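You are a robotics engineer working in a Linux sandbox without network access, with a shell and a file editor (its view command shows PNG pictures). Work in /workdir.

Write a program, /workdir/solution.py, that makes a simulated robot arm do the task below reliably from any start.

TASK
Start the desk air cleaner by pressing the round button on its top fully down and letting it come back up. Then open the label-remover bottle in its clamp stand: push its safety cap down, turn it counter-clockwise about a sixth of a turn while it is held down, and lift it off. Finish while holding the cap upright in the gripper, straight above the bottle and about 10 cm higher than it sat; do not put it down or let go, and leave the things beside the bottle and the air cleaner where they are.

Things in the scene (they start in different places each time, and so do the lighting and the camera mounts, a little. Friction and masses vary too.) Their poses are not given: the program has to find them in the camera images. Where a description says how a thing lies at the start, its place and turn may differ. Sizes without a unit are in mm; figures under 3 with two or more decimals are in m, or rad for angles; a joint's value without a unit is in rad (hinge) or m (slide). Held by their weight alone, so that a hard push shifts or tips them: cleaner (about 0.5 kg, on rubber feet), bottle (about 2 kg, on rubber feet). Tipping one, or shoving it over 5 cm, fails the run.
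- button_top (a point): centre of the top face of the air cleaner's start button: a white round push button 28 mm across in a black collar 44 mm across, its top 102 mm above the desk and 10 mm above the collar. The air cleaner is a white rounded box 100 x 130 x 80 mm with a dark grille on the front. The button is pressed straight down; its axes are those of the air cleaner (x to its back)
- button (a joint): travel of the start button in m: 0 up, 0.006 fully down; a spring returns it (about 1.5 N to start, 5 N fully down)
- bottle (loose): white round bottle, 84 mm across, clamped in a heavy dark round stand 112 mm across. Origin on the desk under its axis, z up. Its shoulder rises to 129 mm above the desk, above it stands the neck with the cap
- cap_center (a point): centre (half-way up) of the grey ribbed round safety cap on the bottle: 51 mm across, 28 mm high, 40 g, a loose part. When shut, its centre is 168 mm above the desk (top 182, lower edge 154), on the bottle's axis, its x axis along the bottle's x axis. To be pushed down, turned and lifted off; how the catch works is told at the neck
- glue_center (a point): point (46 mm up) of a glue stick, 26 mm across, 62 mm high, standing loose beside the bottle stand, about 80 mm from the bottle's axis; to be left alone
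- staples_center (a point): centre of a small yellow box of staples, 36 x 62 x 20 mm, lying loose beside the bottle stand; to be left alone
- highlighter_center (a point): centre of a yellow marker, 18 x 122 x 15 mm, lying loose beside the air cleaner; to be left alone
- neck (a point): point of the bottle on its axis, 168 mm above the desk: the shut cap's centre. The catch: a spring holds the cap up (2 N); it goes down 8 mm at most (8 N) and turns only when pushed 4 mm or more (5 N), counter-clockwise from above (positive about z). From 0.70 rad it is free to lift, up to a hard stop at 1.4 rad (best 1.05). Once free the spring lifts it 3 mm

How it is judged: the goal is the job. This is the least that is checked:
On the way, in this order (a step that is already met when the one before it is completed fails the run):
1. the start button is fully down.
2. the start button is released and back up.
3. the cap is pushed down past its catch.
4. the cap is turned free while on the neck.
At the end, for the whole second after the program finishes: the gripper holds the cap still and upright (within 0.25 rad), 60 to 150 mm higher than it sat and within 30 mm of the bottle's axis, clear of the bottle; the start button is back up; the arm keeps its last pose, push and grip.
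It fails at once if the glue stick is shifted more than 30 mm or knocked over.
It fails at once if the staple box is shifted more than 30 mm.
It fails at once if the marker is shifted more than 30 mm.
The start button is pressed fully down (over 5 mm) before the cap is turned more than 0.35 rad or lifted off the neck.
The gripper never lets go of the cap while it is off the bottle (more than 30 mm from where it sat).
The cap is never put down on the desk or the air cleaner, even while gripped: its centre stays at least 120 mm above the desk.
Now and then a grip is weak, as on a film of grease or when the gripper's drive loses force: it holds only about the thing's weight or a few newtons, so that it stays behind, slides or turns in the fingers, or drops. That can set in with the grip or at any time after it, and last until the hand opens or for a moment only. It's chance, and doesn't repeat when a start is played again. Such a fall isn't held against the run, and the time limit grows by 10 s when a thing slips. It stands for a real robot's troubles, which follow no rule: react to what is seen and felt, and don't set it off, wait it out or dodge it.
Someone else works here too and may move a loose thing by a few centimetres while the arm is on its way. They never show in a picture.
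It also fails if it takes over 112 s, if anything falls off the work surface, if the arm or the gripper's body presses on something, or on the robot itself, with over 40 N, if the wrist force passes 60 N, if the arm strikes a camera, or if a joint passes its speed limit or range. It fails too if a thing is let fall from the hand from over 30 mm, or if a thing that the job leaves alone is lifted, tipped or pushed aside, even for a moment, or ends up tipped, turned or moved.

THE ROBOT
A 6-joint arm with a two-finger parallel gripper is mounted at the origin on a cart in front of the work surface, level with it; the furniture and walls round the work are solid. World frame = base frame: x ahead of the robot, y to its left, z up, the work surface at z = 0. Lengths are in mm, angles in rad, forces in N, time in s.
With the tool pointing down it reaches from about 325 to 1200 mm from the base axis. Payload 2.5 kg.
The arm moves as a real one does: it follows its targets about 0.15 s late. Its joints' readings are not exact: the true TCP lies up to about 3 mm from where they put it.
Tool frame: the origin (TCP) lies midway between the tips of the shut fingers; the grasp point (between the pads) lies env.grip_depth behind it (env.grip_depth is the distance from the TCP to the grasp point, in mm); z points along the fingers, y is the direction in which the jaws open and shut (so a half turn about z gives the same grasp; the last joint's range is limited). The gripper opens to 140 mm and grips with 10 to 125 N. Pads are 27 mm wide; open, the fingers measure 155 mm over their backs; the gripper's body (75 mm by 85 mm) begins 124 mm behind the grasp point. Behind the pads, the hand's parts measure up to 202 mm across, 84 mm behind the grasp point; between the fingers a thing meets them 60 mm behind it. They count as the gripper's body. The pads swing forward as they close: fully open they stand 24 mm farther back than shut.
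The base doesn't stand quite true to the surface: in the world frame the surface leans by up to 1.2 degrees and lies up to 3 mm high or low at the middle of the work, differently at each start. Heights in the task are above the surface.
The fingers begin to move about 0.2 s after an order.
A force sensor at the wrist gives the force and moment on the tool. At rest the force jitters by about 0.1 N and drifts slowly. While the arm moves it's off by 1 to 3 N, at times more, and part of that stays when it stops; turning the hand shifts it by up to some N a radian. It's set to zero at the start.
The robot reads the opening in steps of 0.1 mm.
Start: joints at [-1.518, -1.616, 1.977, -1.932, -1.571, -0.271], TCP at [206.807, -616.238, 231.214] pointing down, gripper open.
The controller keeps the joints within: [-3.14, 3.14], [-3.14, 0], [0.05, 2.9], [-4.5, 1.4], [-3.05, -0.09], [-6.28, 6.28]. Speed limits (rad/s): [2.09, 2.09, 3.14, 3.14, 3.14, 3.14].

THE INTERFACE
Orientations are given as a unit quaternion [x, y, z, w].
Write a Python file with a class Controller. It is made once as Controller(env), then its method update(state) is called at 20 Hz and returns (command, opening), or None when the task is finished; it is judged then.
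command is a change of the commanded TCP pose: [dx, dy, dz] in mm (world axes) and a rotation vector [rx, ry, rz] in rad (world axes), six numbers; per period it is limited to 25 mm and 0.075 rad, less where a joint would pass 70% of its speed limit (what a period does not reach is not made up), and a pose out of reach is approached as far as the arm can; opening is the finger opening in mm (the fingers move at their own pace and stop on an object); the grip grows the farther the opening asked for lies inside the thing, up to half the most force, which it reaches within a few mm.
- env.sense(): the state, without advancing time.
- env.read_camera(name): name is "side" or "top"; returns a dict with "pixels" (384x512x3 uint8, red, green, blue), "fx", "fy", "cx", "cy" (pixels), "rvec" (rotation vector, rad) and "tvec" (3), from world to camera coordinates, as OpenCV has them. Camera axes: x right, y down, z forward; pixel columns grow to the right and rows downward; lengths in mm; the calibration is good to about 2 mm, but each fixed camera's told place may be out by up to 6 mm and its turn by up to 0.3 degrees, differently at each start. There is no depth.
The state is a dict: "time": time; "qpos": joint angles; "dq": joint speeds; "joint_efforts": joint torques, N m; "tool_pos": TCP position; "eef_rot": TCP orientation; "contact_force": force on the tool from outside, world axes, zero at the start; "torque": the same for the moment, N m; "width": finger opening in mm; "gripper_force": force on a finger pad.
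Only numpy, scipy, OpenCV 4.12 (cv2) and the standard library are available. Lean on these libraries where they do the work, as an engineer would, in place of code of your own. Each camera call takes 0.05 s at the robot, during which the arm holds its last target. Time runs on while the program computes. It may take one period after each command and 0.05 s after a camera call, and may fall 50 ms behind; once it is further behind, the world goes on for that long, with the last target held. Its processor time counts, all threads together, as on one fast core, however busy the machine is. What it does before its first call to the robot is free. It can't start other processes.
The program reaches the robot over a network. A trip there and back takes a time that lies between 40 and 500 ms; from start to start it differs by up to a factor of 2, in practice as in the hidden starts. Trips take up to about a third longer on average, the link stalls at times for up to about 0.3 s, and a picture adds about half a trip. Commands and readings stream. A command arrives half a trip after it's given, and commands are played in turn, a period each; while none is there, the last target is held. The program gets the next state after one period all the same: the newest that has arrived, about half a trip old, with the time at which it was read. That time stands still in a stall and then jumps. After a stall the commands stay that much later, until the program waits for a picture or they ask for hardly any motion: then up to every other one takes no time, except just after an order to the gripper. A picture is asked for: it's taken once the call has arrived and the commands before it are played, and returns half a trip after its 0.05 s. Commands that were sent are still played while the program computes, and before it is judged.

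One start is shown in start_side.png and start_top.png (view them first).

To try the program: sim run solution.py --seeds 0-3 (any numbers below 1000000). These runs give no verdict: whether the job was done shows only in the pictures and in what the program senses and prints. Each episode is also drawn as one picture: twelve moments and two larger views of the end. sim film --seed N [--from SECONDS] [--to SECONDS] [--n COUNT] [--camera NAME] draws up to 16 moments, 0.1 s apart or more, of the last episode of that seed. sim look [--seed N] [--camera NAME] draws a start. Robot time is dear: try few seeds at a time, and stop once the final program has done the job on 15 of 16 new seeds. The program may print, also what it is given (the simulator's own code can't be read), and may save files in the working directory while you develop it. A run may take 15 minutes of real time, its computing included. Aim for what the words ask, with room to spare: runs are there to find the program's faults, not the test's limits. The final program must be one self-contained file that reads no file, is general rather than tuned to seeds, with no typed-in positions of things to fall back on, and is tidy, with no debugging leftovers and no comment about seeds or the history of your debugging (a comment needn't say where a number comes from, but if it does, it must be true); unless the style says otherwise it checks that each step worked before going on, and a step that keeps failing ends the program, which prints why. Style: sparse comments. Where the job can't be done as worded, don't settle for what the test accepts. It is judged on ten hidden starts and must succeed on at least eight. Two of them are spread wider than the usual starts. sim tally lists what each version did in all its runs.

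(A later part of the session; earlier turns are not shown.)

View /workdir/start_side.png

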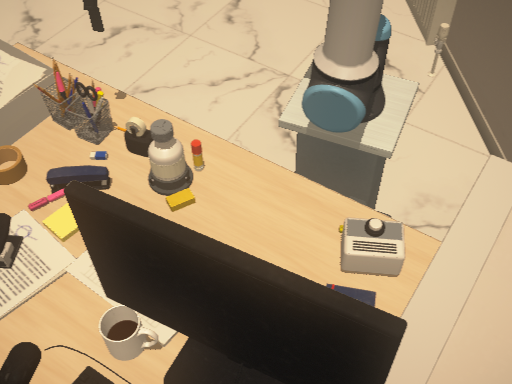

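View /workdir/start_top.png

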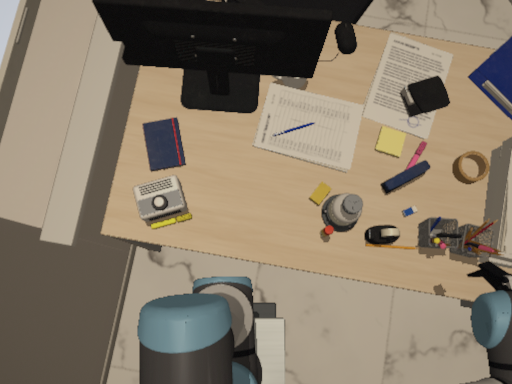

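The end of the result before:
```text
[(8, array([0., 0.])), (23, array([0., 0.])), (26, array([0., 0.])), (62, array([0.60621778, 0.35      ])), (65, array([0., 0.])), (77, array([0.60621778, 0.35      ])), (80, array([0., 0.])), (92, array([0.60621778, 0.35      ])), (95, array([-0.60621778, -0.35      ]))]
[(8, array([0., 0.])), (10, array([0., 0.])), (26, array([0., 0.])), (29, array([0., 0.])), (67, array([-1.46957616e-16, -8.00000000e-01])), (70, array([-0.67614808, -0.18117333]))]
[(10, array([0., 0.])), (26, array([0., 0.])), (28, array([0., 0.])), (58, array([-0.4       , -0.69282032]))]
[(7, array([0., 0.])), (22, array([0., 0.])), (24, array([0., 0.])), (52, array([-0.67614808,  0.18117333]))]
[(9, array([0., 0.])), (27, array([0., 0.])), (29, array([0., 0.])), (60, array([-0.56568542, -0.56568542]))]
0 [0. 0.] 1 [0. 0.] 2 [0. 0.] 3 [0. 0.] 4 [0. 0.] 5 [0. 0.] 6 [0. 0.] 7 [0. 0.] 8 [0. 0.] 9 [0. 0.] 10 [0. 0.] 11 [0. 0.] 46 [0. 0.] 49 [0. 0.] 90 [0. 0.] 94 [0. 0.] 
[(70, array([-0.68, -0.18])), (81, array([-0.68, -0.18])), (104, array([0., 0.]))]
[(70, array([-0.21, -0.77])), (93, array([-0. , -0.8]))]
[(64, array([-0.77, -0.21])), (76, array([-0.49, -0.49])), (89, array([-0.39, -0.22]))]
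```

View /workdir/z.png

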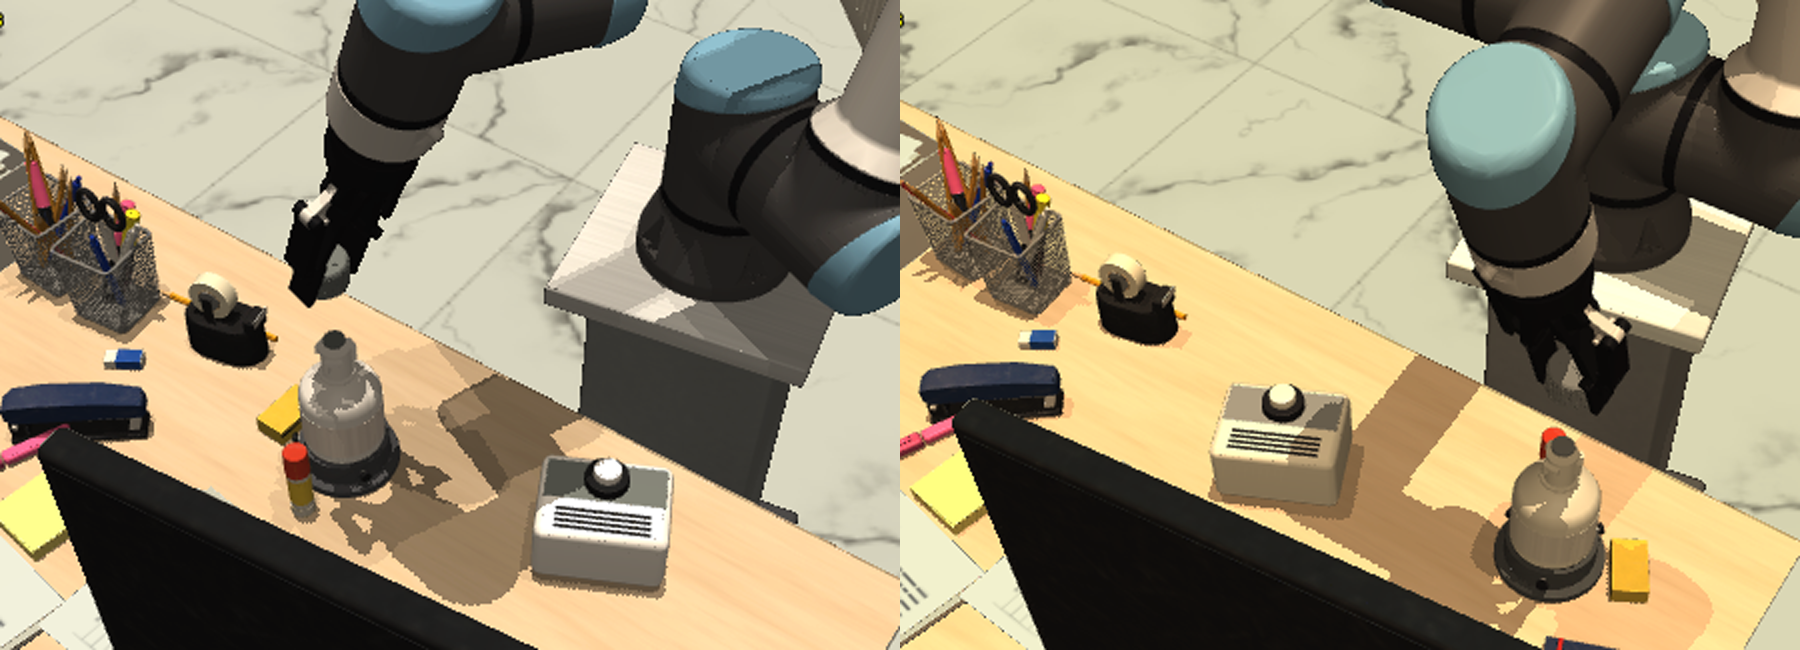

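```bash
cd /workdir; cat solution.py; cat solution.py dev_tail.py > dev.py; sim run dev.py --seeds 46,90,108,11
```

```text
"""Press the air cleaner's start button, then take the safety cap off the bottle and hold it."""
from collections import deque, namedtuple

import cv2
import numpy as np
from scipy.spatial.transform import Rotation

BUTTON_TOP, BUTTON_TRAVEL = 102.0, 6.0
BUTTON_PRELOAD, BUTTON_RATE = 1.5, 0.58         # N, N/mm
CAP_TOP, CAP_MIDDLE, CAP_EDGE, CAP_WIDTH = 182.0, 168.0, 154.0, 51.0
CAP_HELD_DOWN = 5.3                             # N; a little more than the catch needs
CAP_TURN, CAP_FREE, CAP_RISE = 1.05, 0.70, 3.0
PERCHED, HOOKED = 0.45, (0.7, 0.8)              # leans in which a fallen cap may hang on the neck
LIFT = 100.0

DT = 0.05
TRAVEL_Z, GRIP_Z = 280.0, 151.0
WIDE, CLEAR, SQUEEZE = 120.0, 80.0, 42.0        # finger openings
EMPTY = 45.5                                    # narrower than this, the fingers hold no cap
FIRM = 25.0                                     # least pad force of a sound grip
TRIES = 5

PX = 2.0                                        # mm per cell of a plan view
FINE, EDGE_SPAN = 0.5, 80.0                     # cell and half-width of an edge map
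RING = np.array([(np.cos(a), np.sin(a)) for a in np.linspace(0, 2 * np.pi, 48, endpoint=False)])
AREA = np.array([[280.0, -480.0], [720.0, 420.0]])

# parts: cones from the bottom up as (z0, r0, z1, r1, side shade, top shade).
# rims: circles (z, r) that show as edges; of all but the first only the near half is seen.
Model = namedtuple("Model", "z ground margin parts rims")


def cap_model(top):
    edge, r = top - (CAP_TOP - CAP_EDGE), CAP_WIDTH / 2
    return Model(top, 0.8, 6.0, [(edge, r, top, r, 0.25, 0.45)], [(top, r), (edge, r)])


BUTTON = Model(BUTTON_TOP, 0.5, 4.0, [(84, 22, 92, 22, 0.05, 0.08), (92, 14, BUTTON_TOP, 14, 0.45, 1.0)],
               [(BUTTON_TOP, 14), (84, 22)])
BOTTLE = cap_model(CAP_TOP)._replace(parts=[
    (0, 56, 10, 56, 0.15, 0.22), (10, 47, 30, 47, 0.12, 0.2), (30, 42, 105, 42, 0.55, 0.9),
    (105, 42, 120, 35, 0.85, 0.9), (120, 35, 129, 21, 0.85, 0.85), (129, 18, CAP_EDGE, 18, 0.6, 0.6),
    *cap_model(CAP_TOP).parts])


class Failure(Exception):
    """The job cannot go on."""


class Retry(Exception):
    """A step did not work and may be tried again."""


class View:
    """One calibrated picture, searched for upright round things of known height."""

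    def __init__(self, shot):
        self.rgb = shot["pixels"].astype(np.float32)
        self.grey = cv2.cvtColor(self.rgb, cv2.COLOR_RGB2GRAY)
        R = cv2.Rodrigues(np.asarray(shot["rvec"], float))[0]
        t = np.asarray(shot["tvec"], float).ravel()
        K = np.array([[shot["fx"], 0, shot["cx"]], [0, shot["fy"], shot["cy"]], [0, 0, 1]])
        self.P = K @ np.column_stack([R, t])
        self.eye = -R.T @ t

    def plan(self, image, corner, shape, z, px=PX):
        """The image as it falls on the level plane at z; rows run along x, columns along y."""
        A = np.array([[0, px, corner[0]], [px, 0, corner[1]], [0, 0, z], [0, 0, 1]])
        return cv2.warpPerspective(image, self.P @ A, (int(shape[1]), int(shape[0])),
                                   flags=cv2.INTER_LINEAR | cv2.WARP_INVERSE_MAP,
                                   borderMode=cv2.BORDER_REPLICATE)

    def circle(self, xy, z, r, plane):
        """Offset from xy and radius of a level circle as it shows on the plane."""
        k = (self.eye[2] - plane) / (self.eye[2] - z)
        return (self.eye[:2] - xy) * (1 - k), r * k

    def template(self, model, xy):
        discs = []
        for z0, r0, z1, r1, side, top in model.parts:
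            for s in np.linspace(0, 1, int((z1 - z0) / 4) + 2):
                c, r = self.circle(xy, z0 + s * (z1 - z0), r0 + s * (r1 - r0), model.z)
                discs.append((c, r, top if s == 1 else side))
        pad = model.margin + PX
        low = np.floor((np.min([c - r for c, r, _ in discs], 0) - pad) / PX) * PX
        high = np.max([c + r for c, r, _ in discs], 0) + pad
        shape = np.ceil((high - low) / PX).astype(int)
        image, mask = np.full(shape, model.ground, np.float32), np.zeros(shape, np.uint8)
        for c, r, shade in discs:
            centre = tuple(round(v) for v in (c - low)[::-1] / PX * 16)
            cv2.circle(image, centre, int(r / PX * 16), shade, -1, shift=4)
            cv2.circle(mask, centre, int((r + model.margin) / PX * 16), 1, -1, shift=4)
        return cv2.GaussianBlur(image, (0, 0), 0.8), mask, low

    def match(self, model, area, tile=75):
        """Correlation with the model at each cell of the area."""
        score = np.zeros(np.round((area[1] - area[0]) / PX).astype(int), np.float32)
        for i in range(0, score.shape[0], tile):
            for j in range(0, score.shape[1], tile):
                part = score[i:i + tile, j:j + tile]
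                corner = area[0] + PX * np.array([i, j])
                image, mask, low = self.template(model, corner + PX * np.array(part.shape) / 2)
                plan = self.plan(self.grey, corner + low, np.add(part.shape, image.shape) - 1, model.z)
                part[:] = cv2.matchTemplate(plan, image, cv2.TM_CCOEFF_NORMED, mask=mask)
        return np.where(np.abs(score) <= 1, score, 0)

    def edges(self, xy, z):
        """Colour gradients of the plan view about xy, with strong edges all counting alike."""
        n = int(2 * EDGE_SPAN / FINE)
        plan = cv2.GaussianBlur(self.plan(self.rgb, xy - EDGE_SPAN, (n, n), z, FINE), (0, 0), 1.5)
        grad = np.stack([cv2.Sobel(plan, -1, 0, 1), cv2.Sobel(plan, -1, 1, 0)], -1) / (8 * FINE)
        return grad / (np.sqrt((grad ** 2).sum((2, 3), keepdims=True)) + 8.0)

    def outline(self, model, xy, reach=9.0):
        """The place within reach of xy where the model's rims lie best on edges, and its score."""
        contour = []
        for index, rim in enumerate(model.rims):
            c, r = self.circle(xy, *rim, model.z)
            contour += [(c + r * n, n) for n in RING if index == 0 or n @ (self.eye[:2] - xy) > 0]
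        shift, score = fit_contour(self.edges(xy, model.z), contour, reach)
        return xy + shift, score

    def cap_lean(self, xy):
        """How the loose cap lies on the neck, by its silhouette: a level vector towards which its top
        leans, as long as the angle."""
        z, half = CAP_MIDDLE + CAP_RISE, (CAP_TOP - CAP_EDGE) / 2
        edges, scores = self.edges(xy, z), []
        upright = np.array([[*(CAP_WIDTH / 2 * n), h] for n in RING for h in (-half, half)])
        ways = RING[::2]
        # A small lean towards the camera has the same silhouette as none.
        away = ways[ways @ (self.eye[:2] - xy) < 0]
        leans = np.vstack([np.zeros(2), PERCHED * away, *(angle * ways for angle in HOOKED)])
        for lean in leans:
            rays = leaning(lean).apply(upright) + [*xy, z] - self.eye
            flat = self.eye[:2] - xy + rays[:, :2] * (z - self.eye[2]) / rays[:, 2:]
            hull = cv2.convexHull(flat.astype(np.float32), clockwise=False)[:, 0]
            hull = np.vstack([hull, hull[:1]])
            way = np.r_[0, np.cumsum(np.linalg.norm(np.diff(hull, axis=0), axis=1))]
            points = np.column_stack([np.interp(np.linspace(0, way[-1], 49), way, c) for c in hull.T])
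            steps = np.diff(points, axis=0)
            normals = steps[:, ::-1] * [1, -1] / np.linalg.norm(steps, axis=1, keepdims=True)
            scores.append(fit_contour(edges, zip(points[:-1] + steps / 2, normals), 11.0)[1])
        scores[0] += 0.04
        return leans[np.argmax(scores)]

    def find(self, model, near, reach):
        """The model's place within reach of near, or None."""
        area = np.array([near - reach, near + reach])
        match = self.match(model, area)
        peaks = np.where(match == cv2.dilate(match, np.ones((11, 11), np.uint8)), match, 0)
        best, least = None, 0.85
        for _ in range(4):
            cell = argmax(peaks)
            xy, score = self.outline(model, area[0] + PX * cell)
            if score > 0.3 and score + peaks[tuple(cell)] > least:
                best, least = xy, score + peaks[tuple(cell)]
            peaks[tuple(cell)] = 0
        return best


def fit_contour(edges, contour, reach):
    """The shift that lays a contour of (point, normal) pairs best on the edges, and its score."""
    k, fits = int(reach / FINE), []
    for point, normal in contour:
        i, j = np.round((point + EDGE_SPAN) / FINE).astype(int)
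        window = edges[i - k:i + k + 1, j - k:j + k + 1]
        across = (window.reshape(-1, 2) @ normal.astype(np.float32)).reshape(*window.shape[:3])
        fits.append(np.sqrt(np.einsum("ijc,ijc->ij", across, across)))
    score = np.mean(fits, 0)
    return (argmax(score) - k) * FINE, float(score.max())


def leaning(lean):
    return Rotation.from_rotvec([-lean[1], lean[0], 0.0])


def argmax(array):
    return np.array(np.unravel_index(np.argmax(array), array.shape))


def heading(angle):
    return np.array([np.cos(angle), np.sin(angle)])


def bearing(xy):
    return np.arctan2(xy[1], xy[0])


def wrap(angle):
    return (angle + np.pi) % (2 * np.pi) - np.pi


def tool_yaw(state):
    return 2 * bearing(state["eef_rot"])


class Thing:
    """A thing found with both cameras and followed with the side one, which the arm does not block."""

    def __init__(self, name, model, side, top):
        self.name, self.model = name, model
        # The cameras disagree by some mm, so each one's match is widened before they are summed.
        slack = cv2.getStructuringElement(cv2.MORPH_ELLIPSE, (15, 15))
        both = sum(cv2.dilate(view.match(model, AREA), slack) for view in (side, top))
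        rough = AREA[0] + PX * argmax(both)
        from_side, from_top = side.find(model, rough, 30), top.find(model, rough, 30)
        if from_side is None or from_top is None:
            raise Retry(f"the {name} was not found in both pictures")
        self.xy = 0.38 * from_side + 0.62 * from_top
        self.side_xy = from_side
        self.facing = bearing(side.eye[:2] - self.xy)

    def follow(self, side):
        """Take the place from a new side picture; tells whether the thing has moved."""
        seen = side.find(self.model, self.side_xy, 74)
        if seen is None:
            raise Retry(f"the {self.name} is not seen where it was")
        moved = np.linalg.norm(seen - self.side_xy) > 4
        if moved:
            print(f"the {self.name} has moved")
            self.xy, self.side_xy = self.xy + seen - self.side_xy, seen
        return moved


class Arm:
    """Motions of the tool, as generators that yield once per period."""

    def __init__(self, state):
        self.states = deque([state], maxlen=40)
        self.pos = np.array(state["tool_pos"], float)
        self.yaw = wrap(tool_yaw(state))
        self.lean = np.zeros(2)
        self.opening = float(state["width"])

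    def attitude(self):
        return leaning(self.lean) * Rotation.from_rotvec([0.0, 0.0, self.yaw])

    def sense(self, state):
        if state["time"] > self.states[-1]["time"]:
            self.states.append(state)

    @property
    def now(self):
        return self.states[-1]

    @property
    def z(self):
        return self.now["tool_pos"][2]

    def recent(self, key, count):
        return np.array([s[key] for s in list(self.states)[-count:]])

    def force(self, count=3):
        return np.median(self.recent("contact_force", count), 0)

    def torque(self):
        return np.median(self.recent("torque", 3), 0)

    def wait(self, done, timeout):
        for _ in range(int(timeout / DT)):
            if done():
                return True
            yield
        return False

    def settle(self, give=0.5):
        """Wait until the readings show the arm at rest at its target; under load it gives a little."""
        def arrived():
            places = self.recent("tool_pos", 4)
            return (np.linalg.norm(places[-1] - self.pos) < give and np.ptp(places, axis=0).max() < 0.08
                    and abs(wrap(tool_yaw(self.now) - self.yaw)) < 0.01)
        if not (yield from self.wait(arrived, 4.0)):
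            raise Retry("the arm did not reach its target")

    def glide(self, xy=None, z=None, yaw=None, lean=None, speed=300.0, check=None):
        """A smooth move, on an arc about the base."""
        def polar(p, *rest):
            return np.array([np.hypot(*p), bearing(p), *rest])
        start = polar(self.pos[:2], self.pos[2], self.yaw, *self.lean)
        step = polar(self.pos[:2] if xy is None else xy, self.pos[2] if z is None else z,
                     self.yaw if yaw is None else yaw, *(self.lean if lean is None else lean)) - start
        length = np.linalg.norm([step[0], step[1] * start[0], step[2]])
        duration = max(1.5 * length / speed, np.sqrt(6 * length / 1200),
                       1.4 * abs(step[3]), 4 * np.linalg.norm(step[4:]))
        for u in np.linspace(0, 1, int(duration / DT) + 3)[1:]:
            r, angle, height, self.yaw, *lean = start + step * u * u * (3 - 2 * u)
            self.pos, self.lean = np.array([*(r * heading(angle)), height]), np.array(lean)
            yield
            if check:
                check()

    def move(self, give=0.5, **target):
        yield from self.glide(**target)
        yield from self.settle(give)

    def creep(self, z, felt, lead):
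        """Move up or down to z until felt(). The target stays within lead of the last reading,
        which bounds the overshoot however late the link is."""
        for _ in range(int(20 / DT)):
            if felt():
                return True
            if abs(self.z - z) < 0.6:
                return False
            goal = np.clip(z, self.z - lead, self.z + lead)
            self.pos[2] += np.clip(goal - self.pos[2], -0.12 * lead, 0.12 * lead)
            yield
        raise Retry("the arm is held up")

    def fingers(self, opening):
        self.opening = opening
        if not (yield from self.wait(lambda: abs(self.now["width"] - opening) < 1.5, 4.0)):
            raise Retry("the fingers did not reach their opening")

    def jaw_axis(self):
        return heading(self.yaw - np.pi / 2)


class Controller:
    def __init__(self, env):
        self.env = env
        self.arm = Arm(env.sense())
        self.home = self.arm.pos[:2].copy()
        self.button = self.bottle = None
        self.axis = None            # the bottle's axis as felt
        self.turned = 0.0           # how far the cap is taken to be turned
        self.lean = np.zeros(2)     # how the cap lies on the neck
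        self.zero = (0.0, 0.0)      # vertical force reading of the free hand, and its yaw then
        self.zero_slope = 0.0       # how that reading shifts with yaw
        self.script = self.job()

    def update(self, state):
        arm = self.arm
        arm.sense(state)
        pos, attitude = arm.pos.copy(), arm.attitude()
        try:
            next(self.script)
        except StopIteration:
            return None
        except (Failure, Retry) as why:
            print(f"stopped: {why}")
            return None
        return np.r_[arm.pos - pos, (arm.attitude() * attitude.inv()).as_rotvec()], arm.opening

    def job(self):
        yield from self.attempt("finding the things", self.survey, self.stand_back)
        yield from self.attempt("pressing the button", self.press_button, self.stand_back)
        yield from self.attempt("centring on the cap", self.centre_on_cap, self.stand_back)
        yield from self.attempt("taking the cap off", self.take_cap, self.let_cap_go)
        print("done: the button was pressed and the cap is held above the bottle")

    def attempt(self, what, step, recover):
        for tries_left in reversed(range(TRIES)):
            try:
                return (yield from step())
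            except Retry as why:
                print(f"{what}: {why}")
            if tries_left:
                yield from recover()
        raise Failure(f"{what} failed {TRIES} times")

    def look(self, camera):
        return View(self.env.read_camera(camera))

    def tare(self):
        self.zero = (self.arm.force(5)[2], self.arm.yaw)

    def load(self, count=3):
        """Upward force on the tool since the last tare."""
        force, yaw = self.zero
        return self.arm.force(count)[2] - force - self.zero_slope * wrap(tool_yaw(self.arm.now) - yaw)

    def survey(self):
        side, top = self.look("side"), self.look("top")
        self.button = Thing("button", BUTTON, side, top)
        self.bottle = Thing("bottle", BOTTLE, side, top)
        yield

    def stand_back(self):
        yield from self.arm.glide(z=TRAVEL_Z, speed=150)
        yield from self.arm.move(xy=self.home)
        if self.bottle:
            yield from self.survey()

    def hover(self, thing, z):
        """Come to rest over the thing, wherever it now is, with the jaws side-on to the side camera."""
        for _ in range(TRIES):
            yield from self.arm.move(xy=thing.xy, z=z, yaw=thing.facing, speed=200)
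            if not thing.follow(self.look("side")):
                return
        raise Retry(f"the {thing.name} keeps moving")

    def press_button(self):
        arm = self.arm
        arm.opening = 0.0
        yield from arm.glide(z=TRAVEL_Z)
        yield from arm.glide(xy=self.button.xy, yaw=self.button.facing)
        yield from self.hover(self.button, BUTTON_TOP + 50)
        yield from arm.move(z=BUTTON_TOP + 13, speed=80)
        self.tare()
        if not (yield from arm.creep(BUTTON_TOP - 13, lambda: self.load() > 0.9, lead=2.0)):
            raise Retry("no button was felt")
        yield from arm.settle(give=1.6)
        if not 0.8 < self.load() < 4.5:
            raise Retry("what was touched does not give like the button")
        top = arm.z + (self.load() - BUTTON_PRELOAD) / BUTTON_RATE
        for extra in (0.35, 0.85, 1.35):
            yield from arm.glide(z=top - BUTTON_TRAVEL - extra, speed=12)
            yield from arm.wait(lambda: self.load() > 7.0, 1.5)
            yield from arm.settle(give=1.6)
            if self.load() > 7.0:
                break
        if self.load() <= 7.0 or top - arm.z < BUTTON_TRAVEL - 0.9:
            raise Retry("the button was not felt to reach its stop")
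        yield from arm.move(z=top - 1.0, speed=20)
        if self.load() < 0.7:
            raise Retry("the button did not come back up")
        yield from arm.glide(z=TRAVEL_Z - 30)

    def centre_on_cap(self):
        arm, bottle = self.arm, self.bottle
        arm.opening = WIDE
        yield from arm.glide(xy=bottle.xy, yaw=bottle.facing)
        for _ in range(TRIES):
            yield from self.hover(bottle, CAP_TOP + 20)
            self.tare()
            yield from arm.move(z=GRIP_Z, speed=80, check=self.check_clear)
            if not bottle.follow(self.look("side")):
                break
            yield from arm.glide(z=CAP_TOP + 20)
        else:
            raise Retry("the bottle keeps moving")
        across = heading(arm.yaw)
        offset = yield from self.feel_offset()
        self.tare()
        yield from arm.move(xy=arm.pos[:2] + offset * arm.jaw_axis(), yaw=bottle.facing - CAP_TURN)
        self.zero_slope = (self.zero[0] - arm.force(4)[2]) / CAP_TURN
        offset = yield from self.feel_offset()
        self.axis = arm.pos[:2] + across * offset / (across @ arm.jaw_axis())

    def check_clear(self):
        if self.load() > 6.0:
            raise Retry("the fingers came down on something")

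    def feel_offset(self):
        """Close until one pad touches the cap; gives the cap's offset along the jaws."""
        arm = self.arm
        least, offset = CAP_WIDTH + 1.5, 0.0
        yield from arm.fingers(CLEAR)
        rest = arm.torque()
        for _ in range(int(15 / DT)):
            tilt = (arm.torque() - rest)[:2] @ heading(arm.yaw)
            if abs(tilt) > 0.08 and arm.now["gripper_force"] > 0.05:
                offset = -np.sign(tilt) * (arm.recent("width", 3)[0] - CAP_WIDTH) / 2
                break
            if arm.now["width"] < least + 0.2:
                break
            arm.opening = max(least, arm.opening - 0.55, min(arm.opening, arm.now["width"] - 5.5))
            yield
        else:
            raise Retry("the fingers did not close")
        yield from arm.fingers(CLEAR + 2 * abs(offset))
        return offset

    def take_cap(self):
        arm = self.arm
        askew = self.lean.any()
        yield from (self.unhook_cap() if askew else self.free_cap())
        yield from arm.move(z=GRIP_Z + LIFT, speed=70, check=self.check_grip)
        if not askew and self.see_sag(self.look("side")) > 7:
            raise Retry("the cap slides out of the fingers")
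        yield
        self.check_grip()

    def free_cap(self):
        arm = self.arm
        turn = CAP_TURN - self.turned if self.turned < CAP_FREE + 0.1 else 0.0
        yield from arm.move(xy=self.axis, z=GRIP_Z, yaw=self.bottle.facing - turn, lean=(0, 0), speed=80)
        yield from self.grip()
        if turn:
            yield from self.push_cap()
            yield from self.turn_cap(turn)
            yield from arm.glide(z=GRIP_Z - 1, speed=15, check=self.check_grip)
            yield from arm.wait(lambda: arm.z > GRIP_Z - 2.5, 2.0)
        if (yield from arm.creep(GRIP_Z + CAP_RISE + 2, lambda: self.load() < -3.5, lead=1.8)):
            # It is short of CAP_FREE, so the turn this leaves cannot run into the hard stop.
            self.turned = min(self.turned, CAP_TURN - 0.65)
            raise Retry("the cap is still caught")
        self.check_grip()

    def grip(self):
        arm = self.arm
        self.tare()
        for arm.opening in np.linspace(CAP_WIDTH + 9, SQUEEZE, 20):
            yield
        yield from arm.wait(lambda: arm.recent("gripper_force", 4).min() > 2 * FIRM, 2.2)
        if arm.now["width"] < EMPTY:
            raise Failure("the cap is no longer on the bottle")
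        self.check_grip()

    def check_grip(self):
        if self.arm.now["width"] < EMPTY:
            raise Retry("the cap is not in the fingers")
        if self.arm.recent("gripper_force", 2).max() < FIRM:
            raise Retry("the grip is weak")

    def push_cap(self):
        arm = self.arm
        yield from arm.creep(GRIP_Z - 9, lambda: self.load() > CAP_HELD_DOWN, lead=1.8)
        yield from arm.settle(give=1.8)
        self.check_grip()
        if self.load() < CAP_HELD_DOWN:
            raise Retry("the cap slid in the fingers instead of going down")
        if self.load() > 14.0:
            raise Retry("the cap does not go down")

    def turn_cap(self, turn):
        arm = self.arm
        start, before, pushed = arm.yaw, self.turned, min(self.load(), CAP_HELD_DOWN + 2)
        twist = arm.torque()[2]
        for _ in range(int(15 / DT)):
            self.check_grip()
            if self.load(5) < pushed - 2.0:
                raise Retry("the cap came up while it was turned")
            done = wrap(tool_yaw(arm.now) - start)
            if abs(arm.torque()[2] - twist) > 0.4:
                raise Retry("the cap does not turn")
            self.turned = before + done
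            if done > turn - 0.02:
                return
            arm.yaw = max(arm.yaw, min(arm.yaw + 0.025, start + done + 0.22, start + turn))
            yield
        raise Retry("the wrist does not turn")

    def unhook_cap(self):
        """Grip a cap that hangs askew across its lean, and swing it upright and off the neck's lugs."""
        arm, lean = self.arm, self.lean
        start = np.array([*(self.axis + 8 * lean), CAP_MIDDLE + CAP_RISE])
        end = np.array([*self.axis, CAP_MIDDLE + 16])

        def pose(u):
            tool_lean = lean * (0.5 - u)
            return start + u * (end - start) - leaning(tool_lean).apply([0, 0, CAP_MIDDLE - GRIP_Z]), tool_lean

        pos, tool_lean = pose(0)
        yaw = self.bottle.facing + wrap(2 * (bearing(lean) - self.bottle.facing)) / 2
        yield from arm.move(xy=pos[:2], z=pos[2], yaw=yaw, lean=tool_lean, speed=80)
        rest, give = arm.force(), 0.0
        yield from self.grip()
        for u in np.linspace(0, 1, 80):
            self.check_grip()
            force = arm.force() - rest
            if np.linalg.norm(force) > 18:
                raise Retry("the cap resists")
            give = np.clip(give + 0.25 * force[2] * DT, -8, 8)
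            arm.pos, arm.lean = pose(u)
            arm.pos[2] += give
            yield
        yield from arm.settle(give=1.5)
        self.tare()
        if (yield from arm.creep(arm.z + 12, lambda: self.load() < -6.0, lead=3.5)):
            raise Retry("the cap is still hooked")

    def see_sag(self, side):
        """How far below its due height the lifted cap is seen."""
        sags = np.arange(-4.0, 22.0, 2.0)
        scores = [side.outline(cap_model(CAP_TOP + LIFT - s), self.bottle.side_xy, 1.5)[1] for s in sags]
        return sags[np.argmax(scores)]

    def let_cap_go(self):
        """Leave the cap on the neck and open the fingers; if it has been off, see how it lies."""
        arm = self.arm
        yield from arm.wait(lambda: abs(arm.z - arm.pos[2]) < 1.5, 2.0)
        lifted = arm.pos[2] > GRIP_Z + 8
        if lifted and arm.now["width"] > EMPTY:
            yield from arm.move(z=min(arm.pos[2], CAP_TOP + 20), speed=80, give=1.5)
            yield from arm.creep(GRIP_Z + CAP_RISE, lambda: self.load() > 1.8 or arm.now["width"] < EMPTY,
                                 lead=2.5 if self.lean.any() else 6.0)
        if not lifted and not self.lean.any():
            yield from arm.fingers(CLEAR)
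            return
        yield from arm.fingers(WIDE)
        if self.lean.any():
            yield from arm.move(xy=self.axis, z=CAP_TOP + 10, yaw=self.bottle.facing, lean=(0, 0), speed=100)
        self.lean = self.look("side").cap_lean(self.bottle.side_xy)
        if self.lean.any():
            print("the cap hangs askew on the neck")
seed 46: ran (65.08 s, 0.74 s of it while the program computed)
  peaks (forces smoothed over 0.04 s; joint_speed as a share of its limit): {'wrist_N': 12.46, 'joint_speed': 0.32}
  printed:
    logs/19385_5016.pkl
    offset -2.0
    offset 0.0
    sag 2.0
    done: the button was pressed and the cap is held above the bottle
    survey@0.0 press_button@2.3 hover@5.5 press_button@7.8 centre_on_cap@20.3 hover@22.1 centre_on_cap@23.8 feel_offset@26.8 centre_on_cap@34.4 feel_offset@36.8 free_cap@44.2 grip@44.3 push_cap@46.1 turn_cap@50.5 free_cap@55.2 take_cap@59.1 end@63.2
    btn [ 420. -250.] bottle [641.  42.] axis [639.88960722  43.90679169] slope 0.12 w 48.521 g 62
seed 90: ran (63.04 s, 0.78 s of it while the program computed)
  peaks (forces smoothed over 0.04 s; joint_speed as a share of its limit): {'wrist_N': 7.91, 'joint_speed': 0.32}
  printed:
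    logs/19385_5018.pkl
    the button has moved
    offset -3.5
    offset 1.8
    sag 4.0
    done: the button was pressed and the cap is held above the bottle
    survey@0.0 press_button@2.1 hover@5.5 press_button@9.6 centre_on_cap@21.6 hover@22.6 centre_on_cap@24.3 feel_offset@27.1 centre_on_cap@34.0 feel_offset@36.4 free_cap@42.7 grip@43.8 push_cap@45.4 turn_cap@49.1 free_cap@53.5 take_cap@57.2 end@61.2
    btn [ 429. -181.] bottle [521.  13.] axis [517.41166815  15.84965596] slope 0.47 w 48.641999999999996 g 62
seed 108: ran (61.32 s, 1.23 s of it while the program computed)
  peaks (forces smoothed over 0.04 s; joint_speed as a share of its limit): {'wrist_N': 9.97, 'joint_speed': 0.32}
  printed:
    logs/19385_5017.pkl
    offset -4.3
    offset 3.8
    sag 0.0
    done: the button was pressed and the cap is held above the bottle
    survey@0.0 press_button@2.4 hover@5.6 press_button@7.7 centre_on_cap@21.9 hover@24.2 centre_on_cap@25.8 feel_offset@28.5 centre_on_cap@34.3 feel_offset@36.6 free_cap@42.4 grip@43.5 push_cap@45.0 turn_cap@48.5 free_cap@52.2 take_cap@55.8 end@59.6
    btn [ 354. -298.] bottle [520. 115.] axis [514.52459462 118.50680928] slope 0.22 w 49.005 g 62
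seed 11: ran (66.84 s, 1.22 s of it while the program computed)
  peaks (forces smoothed over 0.04 s; joint_speed as a share of its limit): {'wrist_N': 18.87, 'joint_speed': 0.32}
  printed:
    logs/19385_5020.pkl
    offset -2.6
    offset -4.4
    sag 2.0
    done: the button was pressed and the cap is held above the bottle
    survey@0.0 press_button@2.7 hover@6.0 press_button@8.2 centre_on_cap@22.2 hover@24.0 centre_on_cap@25.7 feel_offset@28.7 centre_on_cap@36.8 feel_offset@39.2 free_cap@45.5 grip@46.9 push_cap@48.6 turn_cap@52.3 free_cap@56.9 take_cap@60.9 end@65.0
    btn [ 483. -247.] bottle [448.  45.] axis [451.72961261  48.87339109] slope 1.32 w 48.279 g 62
seed 11 drawn, picture: /workdir/pics/film_34_11.png
seed 46 drawn, picture: /workdir/pics/film_34_46.png
seed 90 drawn, picture: /workdir/pics/film_34_90.png
seed 108 drawn, picture: /workdir/pics/film_34_108.png
4 run
```

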